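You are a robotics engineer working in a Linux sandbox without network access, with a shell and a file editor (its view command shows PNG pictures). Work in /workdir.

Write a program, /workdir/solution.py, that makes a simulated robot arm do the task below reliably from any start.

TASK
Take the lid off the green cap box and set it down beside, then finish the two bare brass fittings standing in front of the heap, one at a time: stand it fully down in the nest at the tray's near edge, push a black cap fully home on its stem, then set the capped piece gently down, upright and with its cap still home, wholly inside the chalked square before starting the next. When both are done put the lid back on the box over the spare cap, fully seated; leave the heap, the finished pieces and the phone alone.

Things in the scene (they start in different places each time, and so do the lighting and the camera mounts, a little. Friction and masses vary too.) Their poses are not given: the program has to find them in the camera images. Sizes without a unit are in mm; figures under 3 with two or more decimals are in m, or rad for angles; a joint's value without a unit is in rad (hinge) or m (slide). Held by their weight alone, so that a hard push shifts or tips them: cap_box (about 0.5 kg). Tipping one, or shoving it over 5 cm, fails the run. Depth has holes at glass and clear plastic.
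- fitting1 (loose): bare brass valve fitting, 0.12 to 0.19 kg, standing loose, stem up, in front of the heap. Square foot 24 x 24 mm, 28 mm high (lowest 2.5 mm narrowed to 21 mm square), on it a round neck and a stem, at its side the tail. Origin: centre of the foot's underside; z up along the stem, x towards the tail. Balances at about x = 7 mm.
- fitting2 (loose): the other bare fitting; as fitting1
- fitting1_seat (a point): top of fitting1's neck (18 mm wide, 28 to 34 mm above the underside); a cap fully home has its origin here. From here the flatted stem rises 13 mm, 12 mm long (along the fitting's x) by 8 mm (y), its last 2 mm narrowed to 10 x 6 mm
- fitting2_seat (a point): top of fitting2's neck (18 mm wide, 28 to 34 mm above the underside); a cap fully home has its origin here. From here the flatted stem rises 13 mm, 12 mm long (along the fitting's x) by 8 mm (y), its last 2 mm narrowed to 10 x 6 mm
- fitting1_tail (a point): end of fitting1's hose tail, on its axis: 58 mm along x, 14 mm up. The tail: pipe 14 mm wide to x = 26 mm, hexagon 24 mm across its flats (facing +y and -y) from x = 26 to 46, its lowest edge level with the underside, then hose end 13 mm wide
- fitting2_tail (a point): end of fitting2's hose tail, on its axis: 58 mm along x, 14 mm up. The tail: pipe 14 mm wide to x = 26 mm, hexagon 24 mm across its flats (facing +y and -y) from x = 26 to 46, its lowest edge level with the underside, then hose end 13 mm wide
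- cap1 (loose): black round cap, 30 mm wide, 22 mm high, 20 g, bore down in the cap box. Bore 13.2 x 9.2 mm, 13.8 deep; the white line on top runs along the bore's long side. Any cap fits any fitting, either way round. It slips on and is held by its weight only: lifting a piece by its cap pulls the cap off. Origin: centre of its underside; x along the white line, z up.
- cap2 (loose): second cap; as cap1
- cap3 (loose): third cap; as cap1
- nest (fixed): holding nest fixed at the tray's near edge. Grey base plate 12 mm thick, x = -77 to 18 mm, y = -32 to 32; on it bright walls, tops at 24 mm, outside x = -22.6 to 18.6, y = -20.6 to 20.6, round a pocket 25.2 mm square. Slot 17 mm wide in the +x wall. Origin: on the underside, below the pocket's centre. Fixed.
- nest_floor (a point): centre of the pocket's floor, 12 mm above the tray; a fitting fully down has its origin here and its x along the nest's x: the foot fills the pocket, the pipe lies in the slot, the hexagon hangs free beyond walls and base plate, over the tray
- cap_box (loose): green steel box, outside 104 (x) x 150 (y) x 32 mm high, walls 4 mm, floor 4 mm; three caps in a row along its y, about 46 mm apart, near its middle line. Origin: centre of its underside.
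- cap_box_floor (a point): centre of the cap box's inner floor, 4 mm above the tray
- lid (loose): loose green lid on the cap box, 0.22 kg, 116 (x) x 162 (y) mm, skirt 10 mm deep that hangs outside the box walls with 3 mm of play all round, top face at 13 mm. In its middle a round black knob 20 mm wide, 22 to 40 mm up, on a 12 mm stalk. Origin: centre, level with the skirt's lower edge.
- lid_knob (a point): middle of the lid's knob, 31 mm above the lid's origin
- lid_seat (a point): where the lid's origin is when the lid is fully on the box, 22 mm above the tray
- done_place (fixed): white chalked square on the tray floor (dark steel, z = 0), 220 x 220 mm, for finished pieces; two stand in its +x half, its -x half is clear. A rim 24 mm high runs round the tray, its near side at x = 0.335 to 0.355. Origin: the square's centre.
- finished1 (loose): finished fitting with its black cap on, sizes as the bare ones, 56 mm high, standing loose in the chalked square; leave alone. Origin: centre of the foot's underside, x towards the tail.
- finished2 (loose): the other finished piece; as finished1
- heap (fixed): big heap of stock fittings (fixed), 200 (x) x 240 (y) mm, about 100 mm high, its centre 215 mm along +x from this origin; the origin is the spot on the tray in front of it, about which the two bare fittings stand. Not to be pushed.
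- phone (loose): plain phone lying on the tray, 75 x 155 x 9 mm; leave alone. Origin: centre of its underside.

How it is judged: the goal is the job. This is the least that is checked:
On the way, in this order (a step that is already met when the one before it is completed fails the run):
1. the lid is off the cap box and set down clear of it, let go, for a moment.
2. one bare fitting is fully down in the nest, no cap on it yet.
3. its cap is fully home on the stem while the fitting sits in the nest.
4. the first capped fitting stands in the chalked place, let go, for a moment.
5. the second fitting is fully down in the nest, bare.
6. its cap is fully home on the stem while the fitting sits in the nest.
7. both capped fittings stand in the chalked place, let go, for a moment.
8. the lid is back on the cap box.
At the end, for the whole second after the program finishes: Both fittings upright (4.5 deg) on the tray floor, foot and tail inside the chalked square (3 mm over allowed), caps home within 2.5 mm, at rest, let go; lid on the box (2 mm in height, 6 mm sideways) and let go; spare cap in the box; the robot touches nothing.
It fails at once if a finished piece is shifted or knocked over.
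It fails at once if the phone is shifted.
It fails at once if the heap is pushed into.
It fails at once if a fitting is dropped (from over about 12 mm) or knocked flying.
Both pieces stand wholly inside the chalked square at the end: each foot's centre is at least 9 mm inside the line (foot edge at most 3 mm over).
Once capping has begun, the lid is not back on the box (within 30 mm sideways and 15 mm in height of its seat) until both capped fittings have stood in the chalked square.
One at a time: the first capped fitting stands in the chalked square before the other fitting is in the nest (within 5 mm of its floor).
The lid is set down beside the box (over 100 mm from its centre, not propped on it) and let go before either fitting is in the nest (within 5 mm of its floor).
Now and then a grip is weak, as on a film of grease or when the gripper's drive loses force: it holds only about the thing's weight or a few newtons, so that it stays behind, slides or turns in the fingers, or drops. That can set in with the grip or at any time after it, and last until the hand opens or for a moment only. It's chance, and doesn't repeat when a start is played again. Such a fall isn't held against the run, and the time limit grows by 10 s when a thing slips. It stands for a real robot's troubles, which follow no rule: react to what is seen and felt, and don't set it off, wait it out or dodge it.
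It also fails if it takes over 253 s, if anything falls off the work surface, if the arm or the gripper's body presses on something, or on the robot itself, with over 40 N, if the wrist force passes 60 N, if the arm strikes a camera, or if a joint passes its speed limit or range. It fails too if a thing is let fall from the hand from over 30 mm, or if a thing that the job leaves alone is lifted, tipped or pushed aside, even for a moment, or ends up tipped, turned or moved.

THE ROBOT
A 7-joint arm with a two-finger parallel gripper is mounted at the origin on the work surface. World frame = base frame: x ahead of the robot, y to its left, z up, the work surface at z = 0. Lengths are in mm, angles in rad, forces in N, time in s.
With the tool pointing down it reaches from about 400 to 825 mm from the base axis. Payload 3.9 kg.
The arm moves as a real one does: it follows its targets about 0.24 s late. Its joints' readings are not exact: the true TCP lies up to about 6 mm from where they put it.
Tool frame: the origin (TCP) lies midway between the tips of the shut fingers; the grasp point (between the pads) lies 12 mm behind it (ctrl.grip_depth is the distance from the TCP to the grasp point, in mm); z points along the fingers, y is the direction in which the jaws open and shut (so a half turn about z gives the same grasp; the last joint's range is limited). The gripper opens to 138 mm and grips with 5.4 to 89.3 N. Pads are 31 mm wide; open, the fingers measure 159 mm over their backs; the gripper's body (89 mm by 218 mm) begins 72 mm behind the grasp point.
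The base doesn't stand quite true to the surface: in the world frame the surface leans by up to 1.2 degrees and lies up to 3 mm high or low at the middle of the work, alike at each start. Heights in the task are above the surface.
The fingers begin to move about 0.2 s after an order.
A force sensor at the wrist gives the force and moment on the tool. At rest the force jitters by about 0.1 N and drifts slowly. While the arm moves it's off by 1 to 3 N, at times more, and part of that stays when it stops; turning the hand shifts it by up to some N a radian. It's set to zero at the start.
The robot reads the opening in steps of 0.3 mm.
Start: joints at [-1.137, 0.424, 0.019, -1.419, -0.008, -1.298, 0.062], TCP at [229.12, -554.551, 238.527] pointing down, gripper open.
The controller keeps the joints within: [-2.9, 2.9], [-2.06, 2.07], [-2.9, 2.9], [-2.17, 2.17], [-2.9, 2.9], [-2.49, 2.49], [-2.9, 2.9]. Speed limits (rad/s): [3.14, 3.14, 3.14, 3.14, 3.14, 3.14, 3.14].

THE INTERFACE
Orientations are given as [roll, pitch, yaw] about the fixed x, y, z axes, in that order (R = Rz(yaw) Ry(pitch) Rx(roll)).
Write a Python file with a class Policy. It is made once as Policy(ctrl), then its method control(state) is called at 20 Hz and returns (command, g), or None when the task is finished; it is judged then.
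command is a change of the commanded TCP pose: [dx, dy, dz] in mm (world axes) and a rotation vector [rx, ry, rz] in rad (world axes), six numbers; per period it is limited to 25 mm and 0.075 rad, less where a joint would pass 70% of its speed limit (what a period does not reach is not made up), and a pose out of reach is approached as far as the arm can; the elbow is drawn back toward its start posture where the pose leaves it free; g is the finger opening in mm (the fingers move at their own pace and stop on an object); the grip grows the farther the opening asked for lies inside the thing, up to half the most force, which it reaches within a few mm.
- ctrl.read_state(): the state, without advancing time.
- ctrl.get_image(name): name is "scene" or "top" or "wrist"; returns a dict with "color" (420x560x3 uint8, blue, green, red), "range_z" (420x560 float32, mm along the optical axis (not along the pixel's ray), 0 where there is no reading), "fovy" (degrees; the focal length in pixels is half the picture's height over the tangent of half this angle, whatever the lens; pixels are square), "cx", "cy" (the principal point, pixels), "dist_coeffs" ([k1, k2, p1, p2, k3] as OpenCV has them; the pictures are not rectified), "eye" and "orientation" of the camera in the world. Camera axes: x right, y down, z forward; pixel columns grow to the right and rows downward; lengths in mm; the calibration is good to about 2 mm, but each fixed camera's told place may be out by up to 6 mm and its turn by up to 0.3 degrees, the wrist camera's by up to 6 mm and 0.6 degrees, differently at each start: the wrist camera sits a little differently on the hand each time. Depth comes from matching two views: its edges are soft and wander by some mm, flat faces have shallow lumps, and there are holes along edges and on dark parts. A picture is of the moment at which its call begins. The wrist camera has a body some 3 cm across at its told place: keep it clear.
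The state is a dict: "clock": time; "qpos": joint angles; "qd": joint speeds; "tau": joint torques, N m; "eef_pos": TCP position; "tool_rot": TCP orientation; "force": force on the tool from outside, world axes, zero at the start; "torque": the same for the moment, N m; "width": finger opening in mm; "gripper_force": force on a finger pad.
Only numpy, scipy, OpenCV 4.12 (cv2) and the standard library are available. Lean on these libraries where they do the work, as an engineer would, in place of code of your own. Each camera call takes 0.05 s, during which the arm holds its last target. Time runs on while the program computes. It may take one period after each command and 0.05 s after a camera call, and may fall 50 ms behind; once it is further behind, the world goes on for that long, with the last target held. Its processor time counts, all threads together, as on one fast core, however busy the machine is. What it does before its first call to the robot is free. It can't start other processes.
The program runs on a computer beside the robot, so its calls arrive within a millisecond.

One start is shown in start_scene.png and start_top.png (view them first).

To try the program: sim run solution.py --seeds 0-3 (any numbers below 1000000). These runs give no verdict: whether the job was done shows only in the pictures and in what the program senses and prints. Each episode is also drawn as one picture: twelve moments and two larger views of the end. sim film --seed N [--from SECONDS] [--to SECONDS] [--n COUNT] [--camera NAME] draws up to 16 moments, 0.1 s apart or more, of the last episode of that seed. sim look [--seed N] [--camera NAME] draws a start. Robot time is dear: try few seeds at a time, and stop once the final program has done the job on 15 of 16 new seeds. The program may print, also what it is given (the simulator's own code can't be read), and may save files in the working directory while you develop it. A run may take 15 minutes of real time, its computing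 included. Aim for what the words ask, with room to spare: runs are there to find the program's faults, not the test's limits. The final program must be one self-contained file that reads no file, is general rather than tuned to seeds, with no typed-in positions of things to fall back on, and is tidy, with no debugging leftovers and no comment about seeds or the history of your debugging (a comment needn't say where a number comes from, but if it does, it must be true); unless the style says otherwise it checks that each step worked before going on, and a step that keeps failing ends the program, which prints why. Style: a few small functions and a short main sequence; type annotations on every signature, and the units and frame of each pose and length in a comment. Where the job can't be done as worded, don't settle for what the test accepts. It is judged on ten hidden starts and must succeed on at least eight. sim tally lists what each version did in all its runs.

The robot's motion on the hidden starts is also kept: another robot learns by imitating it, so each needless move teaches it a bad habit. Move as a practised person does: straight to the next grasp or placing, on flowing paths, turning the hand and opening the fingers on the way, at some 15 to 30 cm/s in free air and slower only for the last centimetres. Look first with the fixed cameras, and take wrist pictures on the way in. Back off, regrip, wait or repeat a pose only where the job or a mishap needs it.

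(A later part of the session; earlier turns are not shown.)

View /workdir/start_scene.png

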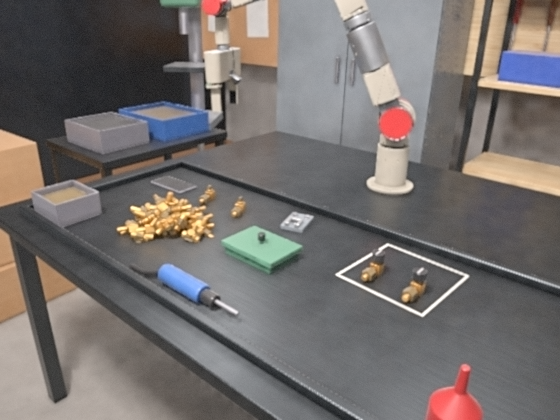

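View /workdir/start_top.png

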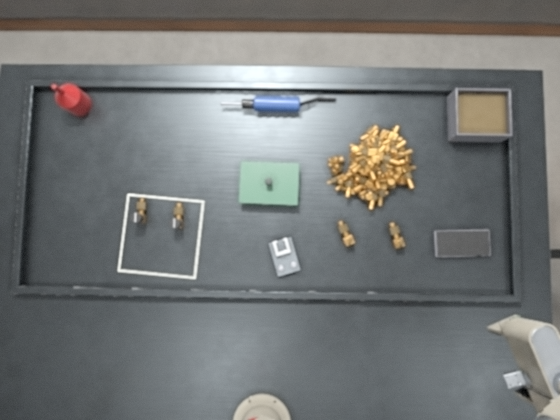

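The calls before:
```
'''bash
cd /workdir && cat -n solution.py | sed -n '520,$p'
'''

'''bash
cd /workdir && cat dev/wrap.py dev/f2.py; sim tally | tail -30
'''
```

```text
   520	        self.move(self.goal + UP * (z - self.goal[2]), speed)
   521	
   522	    def travel(self, goal: Array) -> None:
   523	        """Add a stroke through free air, turning the way that keeps the last joint within its range."""
   524	        bearing = np.arctan2(goal[1], goal[0])
   525	        self.move(np.r_[goal[:3], bearing + np.clip(wrap(goal[3] - bearing), -2.7, 2.7)])
   526	
   527	    def halt(self) -> None:
   528	        """Drop the strokes under way and keep the present height."""
   529	        self.strokes, self.stiffen, self.least_grip = [], 0.0, 0.0
   530	        self.aim = self.aim + UP * (self.pose[2] - self.aim[2])
   531	
   532	    def wait(self, done: Callable[[], bool], patience: float) -> Steps:
   533	        """Wait until `done`, at most `patience` seconds, minding the grip; says whether it came about."""
   534	        for _ in range(round(patience / PERIOD)):
   535	            if done():
   536	                return True
   537	            yield
   538	            if self.held is not None and self.state["width"] < self.held - 3:
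   539	                raise Mishap("it slips out of the fingers")
   540	            if self.state["gripper_force"] < self.least_grip:
   541	                raise Mishap("the grip has gone weak")
   542	            if self.state["force"][2] > (35 if self.stiffen else 14) and self.pose[2] > self.aim[2]:
   543	                raise Mishap("the hand has run into something")
   544	        return False
   545	
   546	    def near(self, gap: float) -> Steps:
   547	        """Wait until the hand is within `gap` (mm) of the end of its path, and about turned."""
   548	        if not (yield from self.wait(lambda: np.linalg.norm((self.pose - self.goal)[:3]) < gap
   549	                                     and abs(self.pose[3] - self.goal[3]) < gap / 100, 8)):
   550	            raise Mishap("the arm does not get there")
   551	
   552	    def rise(self, clear: float, top: float, speed: float) -> Steps:
   553	        """Go up to height `top` (mm/s); returns once a sideways stroke would set in above height `clear`."""
   554	        heights = [self.pose[2]] * 3
   555	
   556	        def clearing() -> bool:
   557	            heights.append(self.pose[2])
   558	            ahead = heights[-1] + (heights[-1] - heights[-3]) * LAG / (2 * PERIOD)
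   559	            return heights[-1] > min(clear, heights[0] + 5) and ahead > clear
   560	
   561	        self.move_to_height(max(top, clear + 5, self.goal[2]), speed)
   562	        yield from self.wait(clearing, 3)
   563	
   564	    def sink(self, goal: Array, speed: float, tolerance: float) -> Steps:
   565	        """Bend the path down to `goal` (mm/s) and wait until the hand is within `tolerance` (mm) sideways."""
   566	        errors = []
   567	
   568	        def there() -> bool:
   569	            errors.append(distance(self.pose, goal))
   570	            return max(errors[-3:]) < tolerance and self.pose[2] < goal[2] + 3
   571	
   572	        end = self.goal
   573	        self.move(np.r_[goal[:2], end[2], end[3] + wrap(goal[3] - end[3])], 120)
   574	        self.move_to_height(goal[2], speed)
   575	        for _ in range(3):
   576	            if (yield from self.wait(there, len(self.strokes) * PERIOD + 0.9)):
   577	                return
   578	            self.move(self.goal + np.r_[goal[:2] - self.pose[:2], 0, 0])
   579	        raise Mishap("the arm does not get there")
   580	
   581	    def press(self, z: float, force: float, slide: Callable[[Array], Array] | None = None) -> Steps:
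   582	        """Sink slowly, giving way to side loads, until `force` (N) is felt at height `z` (mm); says if it is.
   583	
   584	        Caught higher up, the hand slides in the direction that `slide` gives for the point of contact
   585	        (x, y in mm from the TCP, along the tray's axes).
   586	        """
   587	        rest, start, caught_for = self.state, self.aim[:2], 0.0
   588	
   589	        def down() -> bool:
   590	            nonlocal caught_for
   591	            load, moment = (self.state[key] - rest[key] for key in ("force", "torque"))
   592	            gap, xy = self.pose[2] - z, self.aim[:2]
   593	            if load[2] > 3 and gap > 1.5:
   594	                caught_for += PERIOD
   595	                self.strokes, height = [], self.pose[2] + 0.6 * (load[2] - 5)
   596	                if slide:
   597	                    way = slide((1000 * np.array([-moment[1], moment[0]]) - SENSOR * load[:2]) / load[2])
   598	                    xy = np.clip(xy + 0.3 * way / np.linalg.norm(way), start - 7, start + 7)
   599	            else:
   600	                height = self.aim[2] - PERIOD * (20 if 1.5 < self.aim[2] - z < 7 else 12)
   601	                xy = xy + 0.03 * load[:2] * (np.hypot(*load[:2]) > 2)
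   602	            self.aim = np.r_[xy, height, self.aim[3]]
   603	            return (load[2] > force and gap < 1.5) or gap < -2.5 or caught_for > (5 if slide else 0.3)
   604	
   605	        self.stiffen = 0.6
   606	        yield from self.wait(down, 12)
   607	        self.halt()
   608	        self.aim = np.r_[self.pose[:2], self.aim[2] + 1, self.aim[3]]
   609	        return self.pose[2] < z + 2
   610	
   611	    def grip(self, width: float) -> Steps:
   612	        """Close on something `width` mm wide."""
   613	        self.opening = width - 7
   614	        firm = yield from self.wait(lambda: self.state["gripper_force"] > 30, 1)
   615	        if not firm or abs(self.state["width"] - width) > 4:
   616	            raise Mishap(f"the grip is wrong: {self.state['width']:.0f} mm, {self.state['gripper_force']:.0f} N")
   617	        self.held, self.least_grip = self.state["width"], 30
   618	
   619	    def let_go(self, width: float) -> Steps:
   620	        """Open the fingers clear of something `width` mm wide."""
   621	        self.held, self.opening = None, width + 22
   622	        yield from self.wait(lambda: self.state["width"] > width + 10, 1)
   623	
   624	
   625	# ---------------------------------------------------------------- handling one thing
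   626	
   627	CRUISE = 80.0  # mm above the tray; the empty fingers pass over everything but the heap
   628	LOST = 80.0    # mm; how far a thing may be from where it was last felt
   629	
   630	
   631	@dataclass
   632	class Thing:
   633	    """A thing to be moved."""
   634	    model: Model
   635	    pose: Array    # where it last stood; tray frame
   636	    doubt: float   # mm by which that may be out
   637	    home: Array    # a free, level place on which it can be put down after a mishap; tray frame
   638	    grasp: Array   # the hand's pose in the thing's frame
   639	    width: float   # mm between the pads
   640	    top: float     # mm; its height
   641	    held: Array | None = None  # its pose in the hand frame while it is carried
   642	
   643	    @property
   644	    def is_round(self) -> bool:
   645	        """Whether it can lie in the fingers at any yaw."""
   646	        return self.model in (LID, CAP)
   647	
   648	    def hand_for(self, pose: Array) -> Array:
   649	        """The hand's pose that has the carried thing at `pose`."""
   650	        return shifted(pose, *inverse(self.held))
   651	
   652	
   653	def approach(arm: Arm, thing: Thing, hover: float, gap: float) -> Steps:
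   654	    """Head for height `hover` (mm) above the thing and locate it from `gap` mm short; returns the view."""
   655	    arm.opening = thing.width + 22
   656	    goal = shifted(thing.pose, *thing.grasp)
   657	    arm.travel(np.r_[goal[:2], max(hover, thing.pose[2] + thing.top + 10), goal[3]])
   658	    yield from arm.near(gap)
   659	    if not thing.doubt:
   660	        return None
   661	    view = arm.look()[0]
   662	    thing.pose = locate(view, thing.model, thing.pose, thing.doubt)
   663	    if view.heights(place(thing.pose, [[0, 0, thing.top]]))[0] < thing.pose[2] + thing.top - 7:
   664	        raise Mishap(f"the {thing.model.name} has fallen over, or is not the way round it seemed")
   665	    if thing.model is CAP:
   666	        thing.grasp[3] = goal[3] - thing.pose[3]
   667	    return view
   668	
   669	
   670	def check_hold(close: View, thing: Thing, uneven: float = np.inf) -> None:
   671	    """Measure how the thing lies in the fingers; it may be `uneven` by so many mm from end to end."""
   672	    if thing.model is CAP:
   673	        thing.held[3] += wrap(line_yaw(close, thing.held) - thing.held[3], np.pi)
   674	    held = refine(close, thing.model, thing.held, (4, 0, 0, 0.07 * thing.is_round))
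   675	    if held[2] < thing.held[2] - 3 or face_error(close, thing.model, held)[1] > uneven:
   676	        raise Mishap("it slides or turns in the fingers")
   677	    thing.held = held
   678	
   679	
   680	def pick(arm: Arm, thing: Thing, clear: float, top: float, speed: float) -> Steps:
   681	    """Take the thing, raise it (mm/s) past height `clear` towards `top` (mm) and see that it has come along.
   682	
   683	    After a weak grip it is let down and taken again on the spot.
   684	    """
   685	    for _ in range(3):
   686	        goal = shifted(thing.pose, *thing.grasp)
   687	        yield from arm.sink(goal, 110, 2)
   688	        try:
   689	            yield from arm.grip(thing.width)
   690	            thing.held = shifted(inverse(arm.pose), *thing.pose) * [1, 0, 1, thing.is_round]
   691	            yield from arm.rise(max(clear, thing.pose[2] + 8) + thing.grasp[2], top + thing.grasp[2], speed)
   692	            check_hold(arm.look()[1], thing)
   693	            arm.least_grip = 0
   694	            return
   695	        except Mishap as mishap:
   696	            print(f"{arm.state['clock']:.1f} s, picking the {thing.model.name}: {mishap}")
   697	        arm.halt()
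   698	        arm.held = thing.held = None
   699	        yield from arm.wait(lambda: False, LAG)
   700	        if arm.state["width"] > thing.width - 3:
   701	            yield from arm.press(goal[2] + 2, 3)
   702	        yield from arm.let_go(thing.width)
   703	        seen = refine(arm.look()[0], thing.model, thing.pose)
   704	        if np.linalg.norm(seen[:3] - thing.pose[:3]) > 2.5:
   705	            raise Mishap("it has shifted")
   706	    raise Mishap("it cannot be held")
   707	
   708	
   709	def put(arm: Arm, thing: Thing, target: Array, depth: float, force: float) -> Steps:
   710	    """Seat the thing at `target` with `force` (N), the last `depth` mm being a close fit, and leave it."""
   711	    goal = thing.hand_for(target)
   712	
   713	    def off_the_edge(contact: Array) -> Array:
   714	        """A foot slides away from the edge that catches, a cap or lid towards it."""
   715	        return (contact - (target - goal)[:2]) * (1 if thing.is_round else -1)
   716	
   717	    yield from arm.sink(goal + UP * (depth + 2), 70, 0.8 if depth else 3)
   718	    if not (yield from arm.press(goal[2], force, off_the_edge if depth else None)) and depth:
   719	        raise Mishap("it does not go in")
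   720	    thing.pose, thing.held = shifted(arm.pose, *thing.held), None
   721	    yield from arm.let_go(thing.width)
   722	    yield from arm.rise(target[2] + thing.top + 3, max(target[2] + thing.top + 16, CRUISE - 10), 140)
   723	    arm.pitch = 0
   724	
   725	
   726	def check_put(view: View, thing: Thing, target: Array, sideways: float) -> None:
   727	    """See that the thing stands level at `target`, within `sideways` mm."""
   728	    pose = refine(view, thing.model, thing.pose)
   729	    if distance(pose, target) > sideways or abs(pose[2] - target[2]) > 2 or face_error(view, thing.model, pose)[1] > 3:
   730	        raise Mishap("it does not stand as it should")
   731	    thing.pose, thing.doubt = pose, 10
   732	
   733	
   734	def back_off(arm: Arm, thing: Thing) -> Steps:
   735	    """After a mishap: put down what is still in the fingers, open them and rise."""
   736	    def empty() -> bool:
   737	        return arm.state["width"] < arm.opening + 2
   738	
   739	    arm.halt()
   740	    arm.held = None
   741	    if thing.held is not None:
   742	        home = thing.hand_for(thing.home)
   743	        if not empty() and distance(arm.pose, home) > 15:
   744	            yield from arm.rise(home[2] + (62 if thing.model is CAP else 38), home[2] + 45, 60)
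   745	            arm.travel(np.r_[home[:2], arm.goal[2], home[3]])
   746	            yield from arm.wait(lambda: empty() or distance(arm.pose, home) < 3, 4)
   747	        if not empty():
   748	            arm.move_to_height(min(home[2] + 25, arm.goal[2]), 50)
   749	            yield from arm.press(home[2], 3)
   750	        thing.pose, thing.held = np.r_[shifted(arm.pose, *thing.held)[:2], thing.pose[2:]], None
   751	        arm.halt()
   752	    yield from arm.let_go(thing.width)
   753	    yield from arm.rise(CRUISE, CRUISE + 30, 140)
   754	    arm.pitch = 0
   755	
   756	
   757	def search(arm: Arm, thing: Thing, others: Sequence[tuple[Array, float]]) -> Steps:
   758	    """Find a lost thing from above, whatever it has landed on and however it is turned."""
   759	    arm.opening = 110
   760	    arm.travel(np.r_[shifted(np.r_[thing.pose[:3], arm.goal[3]], x=-25)[:2], CRUISE + 45, arm.goal[3]])
   761	    yield from arm.wait(lambda: np.linalg.norm(arm.pose - arm.goal) < 8, 5)
   762	    view = arm.look()[0]
   763	    swing = np.pi / 2 if thing.model is LID else np.pi
   764	    levels = (2, 12, 22, 34, 46, 56) if thing.model is CAP else (2, 12, 22)
   765	    score, pose = max((spot(view, thing.model, np.r_[thing.pose[:2], view.floor + z, 0], LOST, swing, others)
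   766	                       for z in levels), key=lambda found: found[0])
   767	    if score < 0.5:
   768	        raise Mishap(f"the {thing.model.name} is not in sight")
   769	    if thing.model is LID:  # it may lie aslant on the box, so go by the top of its knob
   770	        where = points(grid(pose[0] + np.arange(-35, 36), pose[1] + np.arange(-35, 36), view.floor + 55))
   771	        heights = view.heights(where)
   772	        top = np.nanpercentile(heights[heights < view.floor + 90], 97)
   773	        knob = np.median(where[abs(heights - top) < 5], 0)
   774	        knob = view.eye + (knob - view.eye) * (top - view.eye[2]) / (knob[2] - view.eye[2])
   775	        thing.pose, thing.doubt = np.r_[knob[:2], top - thing.top, pose[3]], 0
   776	    else:
   777	        thing.pose, thing.doubt = shifted(pose, z=face_error(view, thing.model, pose)[0]), 10
   778	    if thing.model is CAP:
   779	        thing.grasp[3] = free_yaw(view, thing.pose, arm.goal[3]) - thing.pose[3]
   780	
   781	
   782	def free_yaw(view: View, cap: Array, present: float) -> float:
   783	    """The hand's yaw (rad), preferably near `present`, at which the fingers have room beside a cap."""
   784	    fingers = points(grid(range(-17, 18, 2), [-36, -32, -28, -24, 24, 28, 32, 36], 22))
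   785	
   786	    def cost(yaw: float) -> float:
   787	        blocked = view.heights(place(np.r_[cap[:3], yaw], fingers)) > cap[2] + 6
   788	        return blocked.sum() + abs(yaw - present)
   789	
   790	    return min(np.radians(np.arange(-120, 121, 10)), key=cost)
   791	
   792	
   793	# ---------------------------------------------------------------- the job
   794	
   795	KNOB_GRASP = (0.0, 0.0, 20.0, 0.0)  # the hand's pose in the frame of the thing it holds
   796	FOOT_GRASP = (3.0, 0.0, 16.5, 0.0)  # above the nest's walls
   797	HEX_GRASP = (38.0, 0.0, 6.0, 0.0)   # clear of the cap and of the nest
   798	CAP_PITCH = 46.0                    # mm along the box's y
   799	TRIES = 4
   800	
   801	
   802	class Job:
   803	    """The steps of the job; each checks its result and raises Mishap if that is wrong."""
   804	
   805	    def __init__(self, arm: Arm, layout: Layout) -> None:
   806	        self.arm, self.at = arm, layout
   807	        self.floor = 0.0  # mm; height of the tray floor as the wrist camera finds it
   808	        self.nest_sighted = False
   809	        self.side = np.sign(layout.square[1] - layout.nest[1])
   810	        self.waiting_caps = [0.0, self.side * CAP_PITCH, -self.side * CAP_PITCH]  # mm along the box's y
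   811	
   812	    def run(self) -> Steps:
   813	        """The main sequence."""
   814	        lid = Thing(LID, shifted(self.at.box, z=LID_SEAT), 25, self.at.park, np.array(KNOB_GRASP), 20, 40)
   815	        yield from self.calibrate(lid)
   816	        yield from self.attempt("take the lid off", self.lid_off, lid)
   817	        for y in (45 * self.side, -45 * self.side):
   818	            stand = self.at.fittings.pop(0)
   819	            fitting = Thing(FITTING, stand, 20, stand, np.array(FOOT_GRASP), 24, 47)
   820	            yield from self.attempt("nest the fitting", self.nest_fitting, fitting)
   821	            yield from self.attempt("cap the fitting", self.put_cap_on, self.next_cap())
   822	            piece = Thing(PIECE, shifted(self.at.nest, z=NEST_FLOOR), 0, shifted(self.at.square, -68, y),
   823	                          np.array(HEX_GRASP), 24, 56)
   824	            view = yield from self.attempt("set the piece down", self.set_down, piece)
   825	            if abs(face_error(view, CAP, shifted(piece.pose, z=CAP_SEAT))[0]) > 2.5:
   826	                raise Mishap("the cap has not stayed home")
   827	            self.at.finished.append(shifted(piece.pose, x=22))
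   828	        yield from self.attempt("put the lid back", self.lid_on, lid)
   829	        yield from self.arm.wait(lambda: not self.arm.strokes, 1)
   830	
   831	    def attempt(self, what: str, step: Callable[[Thing], Steps], thing: Thing) -> Steps:
   832	        """Do a step; after a mishap find the thing again and repeat it, a few times at most."""
   833	        for tries in range(TRIES):
   834	            try:
   835	                if tries:
   836	                    yield from back_off(self.arm, thing)
   837	                    yield from search(self.arm, thing, self.bystanders())
   838	                return (yield from step(thing))
   839	            except Mishap as mishap:
   840	                print(f"{self.arm.state['clock']:.1f} s, trying to {what}: {mishap}")
   841	        raise Mishap(f"could not {what} in {TRIES} tries")
   842	
   843	    def bystanders(self) -> list[tuple[Array, float]]:
   844	        """Circles (centre pose, radius in mm) round the things not to be taken for a lost one."""
   845	        return ([(piece, 48) for piece in self.at.finished]
   846	                + [(shifted(fitting, x=22), 42) for fitting in self.at.fittings]
   847	                + [(shifted(self.at.box, y=y), 18) for y in self.waiting_caps])
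   848	
   849	    def next_cap(self) -> Thing:
   850	        """A cap in the box, to be gripped across the row, where the fingers have room."""
   851	        across = np.copysign(np.pi / 2, self.at.nest[3] - self.at.box[3])
   852	        pose = shifted(self.at.box, y=self.waiting_caps.pop(0), z=BOX_FLOOR)
   853	        return Thing(CAP, pose, 16, pose, np.array([0, 0, 5, across]), 30, 22)
   854	
   855	    def calibrate(self, lid: Thing) -> Steps:
   856	        """On the way to the lid, find the wrist camera's true place from the fingers, and the floor's height."""
   857	        arm, at, errors = self.arm, self.at, []
   858	        arm.travel(shifted(lid.pose, z=75))
   859	        for gap in (480, 330, 180):
   860	            yield from arm.near(gap)
   861	            view, close = arm.look()
   862	            errors.append(seen_hand(close, arm.state["width"]))
   863	        arm.camera_error = np.median(errors, 0)
   864	        self.floor = view.floor - arm.camera_error[2]
   865	        for pose in (lid.pose, at.box, at.park, at.nest, at.square, *at.fittings):
   866	            pose[2] += self.floor
   867	
   868	    def lid_off(self, lid: Thing) -> Steps:
   869	        """Lift the lid off the box and set it down beside."""
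   870	        arm, at, first_sight = self.arm, self.at, lid.doubt > 10
   871	        yield from approach(arm, lid, lid.pose[2] + 75, 45)
   872	        if first_sight:
   873	            at.park[:2] += lid.pose[:2] - at.box[:2]
   874	            at.box = shifted(lid.pose, z=-LID_SEAT)
   875	        yield from pick(arm, lid, self.floor + 37, self.floor + 50, 70)
   876	        arm.travel(lid.hand_for(at.park) + UP * 40)
   877	        yield from arm.near(45)
   878	        view, close = arm.look()
   879	        at.park[2] = view.floor
   880	        check_hold(close, lid)
   881	        yield from put(arm, lid, at.park, 0, 3)
   882	        check_put(arm.look()[0], lid, at.park, 12)
   883	
   884	    def sight_nest(self, fitting: Array) -> Steps:
   885	        """Locate the nest in passing, on a curve towards the fitting; a full hand would hide it."""
   886	        arm, gaps = self.arm, [np.inf]
   887	        via = np.r_[self.at.nest[:2] + [10, 0], self.floor + CRUISE + 15, fitting[3] / 2]
   888	
   889	        def passing() -> bool:
   890	            gaps.append(distance(arm.pose, via))
   891	            return gaps[-1] < 25 or gaps[-2] < gaps[-1] < 80
   892	
   893	        arm.opening = 120
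   894	        arm.travel(via)
   895	        yield from arm.wait(lambda: len(arm.strokes) < 8, 8)
   896	        arm.travel(fitting + UP * CRUISE)
   897	        yield from arm.wait(passing, 2)
   898	        self.at.nest = locate(arm.look()[0], NEST, self.at.nest, 20)
   899	        self.nest_sighted = True
   900	
   901	    def nest_fitting(self, fitting: Thing) -> Steps:
   902	        """Stand a bare fitting fully down in the nest."""
   903	        arm, at = self.arm, self.at
   904	        if not self.nest_sighted:
   905	            yield from self.sight_nest(fitting.pose)
   906	        yield from approach(arm, fitting, self.floor + CRUISE, 50)
   907	        yield from pick(arm, fitting, self.floor + (30 if distance(fitting.pose, at.nest) < 100 else 0),
   908	                        self.floor + 36, 70)
   909	        arm.travel(fitting.hand_for(at.nest) + UP * 42)
   910	        yield from arm.near(50)
   911	        check_hold(arm.look()[1], fitting, 4)
   912	        yield from arm.sink(fitting.hand_for(at.nest) + UP * 29, 70, 2)
   913	        view, close = arm.look()
   914	        for span in (2.5, 1):
   915	            at.nest = align(view, NEST, at.nest + UP * (view.floor - at.nest[2]), (span, span, 0, 0))
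   916	        check_hold(close, fitting, 4)
   917	        target = shifted(at.nest, z=NEST_FLOOR)
   918	        yield from put(arm, fitting, target, 12, 5)
   919	        check_put(arm.look()[0], fitting, target, 3)
   920	
   921	    def put_cap_on(self, cap: Thing) -> Steps:
   922	        """Fetch a cap and push it home on the stem of the fitting in the nest."""
   923	        arm, at, first_sight = self.arm, self.at, cap.doubt > 10
   924	        view = yield from approach(arm, cap, self.floor + 70, 28)
   925	        if first_sight:
   926	            at.box = refine(view, BOX, at.box, (7, 7, 0, 0.06))
   927	        yield from pick(arm, cap, self.floor + (62 if distance(cap.pose, at.nest) < 90 else 38), self.floor + 58, 100)
   928	        seat = shifted(at.nest, z=NEST_FLOOR + CAP_SEAT)
   929	        hand_yaws = [seat[3] + wrap(half - cap.held[3]) for half in (0, np.pi)]
   930	        seat[3] = cap.held[3] + min(hand_yaws, key=lambda yaw: abs(yaw - arm.pose[3]) + abs(yaw - at.nest[3]))
   931	        arm.travel(cap.hand_for(seat) + UP * 30)
   932	        yield from arm.near(40)
   933	        check_hold(arm.look()[1], cap, 2)
   934	        yield from put(arm, cap, seat, 13, 6)
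   935	        check_put(arm.look()[0], cap, seat, 3)
   936	
   937	    def set_down(self, piece: Thing) -> Steps:
   938	        """Take the capped piece by its hexagon and stand it in the chalked square; returns a view of it."""
   939	        arm, target, nested = self.arm, piece.home, shifted(self.at.nest, z=NEST_FLOOR)
   940	        if np.linalg.norm(piece.pose[:3] - nested[:3]) < 4:
   941	            piece.pose, piece.doubt = nested, 0
   942	        yield from approach(arm, piece, self.floor + CRUISE, 25)
   943	        yield from pick(arm, piece, self.floor + 27, self.floor + 36, 45)
   944	        arm.travel(piece.hand_for(target) + UP * 14)
   945	        yield from arm.near(60)
   946	        view, close = arm.look()
   947	        target[2] = view.floor
   948	        check_hold(close, piece)
   949	        slope = face_error(close, PIECE, piece.held)[2]
   950	        arm.pitch = np.clip(slope, -0.2, 0.2) * (abs(slope) > 0.04)
   951	        yield from put(arm, piece, target, 0, 3)
   952	        arm.move_to_height(target[2] + CRUISE + 15, 140)
   953	        yield from arm.wait(lambda: arm.pose[2] > target[2] + CRUISE - 5, 1)
   954	        view = arm.look()[0]
   955	        check_put(view, piece, target, 12)
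   956	        return view
   957	
   958	    def lid_on(self, lid: Thing) -> Steps:
   959	        """Put the lid back on the box."""
   960	        arm, seat = self.arm, shifted(self.at.box, z=LID_SEAT)
   961	        yield from approach(arm, lid, self.floor + CRUISE, 45)
   962	        yield from pick(arm, lid, self.floor + 36, self.floor + 50, 100)
   963	        arm.travel(lid.hand_for(seat) + UP * 26)
   964	        yield from arm.near(45)
   965	        check_hold(arm.look()[1], lid, 6)
   966	        yield from put(arm, lid, seat, 10, 4)
   967	        check_put(arm.look()[0], lid, seat, 5)
   968	
   969	
   970	class Policy:
   971	    """Surveys the tray, then plays the job one period at a time."""
   972	
   973	    def __init__(self, ctrl: Any) -> None:
   974	        self.ctrl = ctrl
   975	        self.arm: Arm | None = None
   976	        self.steps = self.work()
   977	
   978	    def work(self) -> Steps:
   979	        """The whole run."""
   980	        tray, layout = survey(self.ctrl)
   981	        self.arm = Arm(self.ctrl, tray)
   982	        yield from Job(self.arm, layout).run()
   983	
   984	    def control(self, state: dict[str, Any]) -> tuple[Array, float] | None:
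   985	        """The next command, or None when the job is done or cannot be done."""
   986	        if self.arm:
   987	            self.arm.sense(state)
   988	        try:
   989	            next(self.steps)
   990	        except StopIteration:
   991	            return None
   992	        except Mishap as mishap:
   993	            print(f"Giving up: {mishap}.")
   994	            return None
   995	        return self.arm.command()
```

```text


import pickle as _pk, traceback as _tb
np.set_printoptions(precision=2, suppress=True, linewidth=200)
_P = Policy
class _Ctrl:
    def __init__(s, c): s.c = c; s.ims = []; s.grip_depth = c.grip_depth
    def read_state(s): return s.c.read_state()
    def get_image(s, n):
        st = s.c.read_state(); im = s.c.get_image(n); s.ims.append((n, st, im)); return im
_fits = []
_refine = refine
def refine(view, model, pose, *a, **k):
    p = _refine(view, model, pose, *a, **k); _fits.append((model.name, view.color, view.project(place(p, model.edges[:, :3])), p)); return p
_cp = check_put
def check_put(view, thing, target, sideways):
    try:
        p = _refine(view, thing.model, thing.pose); (distance(p,target)>1.2 or abs(p[2]-target[2])>.8) and print('  put', thing.model.name[:5], (p - target) * [1, 1, 1, 57.3], 'slope %.1f' % face_error(view, thing.model, p)[1], 'felt', (thing.pose - target)[:3])
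    except Mishap: pass
    _cp(view, thing, target, sideways)
_ch = check_hold
def check_hold(close, thing, slope=np.inf):
    try: _ch(close, thing, slope)
    finally:
        try:
            e = face_error(close, thing.model, thing.held)
            if abs(e[0] + thing.held[2] + thing.grasp[2]) > 2.5 or e[1] > 2.6: print('  held', thing.model.name[:5], thing.held, np.array(e))
        except Mishap: pass
_pr = Arm.press
def _press(self, z, f, slide=None):
    n = []
    def sl(c): n.append(self.state['clock']); return slide(c)
    r = yield from _pr(self, z, f, slide and sl)
    if n: print('  slid at %.1f for %d ticks' % (n[0], len(n)))
    if not r: print('  blocked %.1f' % self.state['clock'], self.pose[2] - z)
    return r
Arm.press = _press
class Policy:
    def __init__(s, c): s.c = _Ctrl(c); s.p = _P(s.c); s.log = []
    def control(s, st):
        try: r = s.p.control(st)
        except Exception: print(_tb.format_exc()); r = None
        a = getattr(s.p, 'arm', None)
        if r is not None and 'FAULT' in globals(): r = FAULT(s, st, r)
        if a: s.log.append((st, a.aim.copy(), a.pose.copy(), np.zeros(2), a.opening))
        if r is None:
            s.c.get_image('top')
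            gf = [(round(l[0]['clock'], 2), round(l[0]['gripper_force'])) for i, l in enumerate(s.log[2:]) if 0 < l[0]['gripper_force'] < 40 and 0 < s.log[i + 1][0]['gripper_force'] < 40]
            if gf: print('  weak', gf[0], gf[-1], len(gf))
            tag = '%d' % (abs(s.c.ims[0][2]['eye'][0]) * 1000 % 100000); print('tag', tag)
            for n, st_, im in s.c.ims: im['range_z'] = (im['range_z'].clip(0, 3000) * 20).astype('u2')
            if len(s.c.ims) > 50: s.c.ims = s.c.ims[:49] + s.c.ims[-1:]; del _fits[45:]
            _pk.dump(dict(ims=s.c.ims, log=s.log, fits=_fits, tray=a and a.tray, cal=a and a.camera_error), open(f'/workdir/dev/r{tag}.pkl', 'wb'))
        return r

_pick = pick; _F = dict(todo=None, until=0, done=set())
def pick(arm, thing, *a):
    yield from _pick(arm, thing, *a)
    if thing.model.name not in _F['done']: _F['done'].add(thing.model.name); _F['todo'] = (arm.pose.copy(), thing)
def FAULT(s, st, r):
    a = s.p.arm; far = 40 + (abs(s.c.ims[0][2]['eye'][0]) * 1000 % 70)
    if _F['todo'] and distance(a.pose, _F['todo'][0]) > far - 35:
        print('DROP', _F['todo'][1].model.name, '%.1f' % st['clock'], far.round()); _F.update(todo=None, until=st['clock'] + .12, w=st['width'] + 2)
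    return (r[0], _F['w']) if st['clock'] < _F['until'] else r
versions 1-3: 7 runs
version 4, dev/t.py: 1 runs, on seeds 0; peak wrist force 15 N, highest fall 1 mm, largest shift of a thing to be left alone 0 mm
version 5, dev/t.py: 3 runs, on seeds 1-3; peak wrist force 1 N, highest fall 0 mm, largest shift of a thing to be left alone 0 mm
version 6, dev/t.py: 3 runs, on seeds 1-3; peak wrist force 24 N, highest fall 0 mm, largest shift of a thing to be left alone 0 mm
version 7, dev/t.py: 3 runs, on seeds 1-3; peak wrist force 28 N, highest fall 0 mm, largest shift of a thing to be left alone 0 mm
version 8, dev/t.py: 3 runs, on seeds 1-3; peak wrist force 14 N, highest fall 0 mm, largest shift of a thing to be left alone 0 mm
version 9, dev/t.py: 8 runs, on seeds 4-11; peak wrist force 26 N, highest fall 2 mm, largest shift of a thing to be left alone 0 mm
version 10, dev/p0.py: 24 runs, on seeds 100-123; peak wrist force 1 N, highest fall 0 mm, largest shift of a thing to be left alone 0 mm
version 11, dev/t.py: 5 runs, on seeds 4-7,11; peak wrist force 17 N, highest fall 0 mm, largest shift of a thing to be left alone 0 mm
version 12, dev/t1.py: 2 runs, on seeds 12-13; peak wrist force 25 N, highest fall 0 mm, largest shift of a thing to be left alone 0 mm
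version 13, dev/t2.py: 3 runs, on seeds 14-16; peak wrist force 46 N, highest fall 11 mm, largest shift of a thing to be left alone 0 mm
version 14, dev/t1.py: 1 runs, on seeds 12; peak wrist force 20 N, highest fall 0 mm, largest shift of a thing to be left alone 0 mm
version 15, dev/t2.py: 3 runs, on seeds 14-16; peak wrist force 19 N, highest fall 11 mm, largest shift of a thing to be left alone 0 mm
The program as it stands hasn't run.
```

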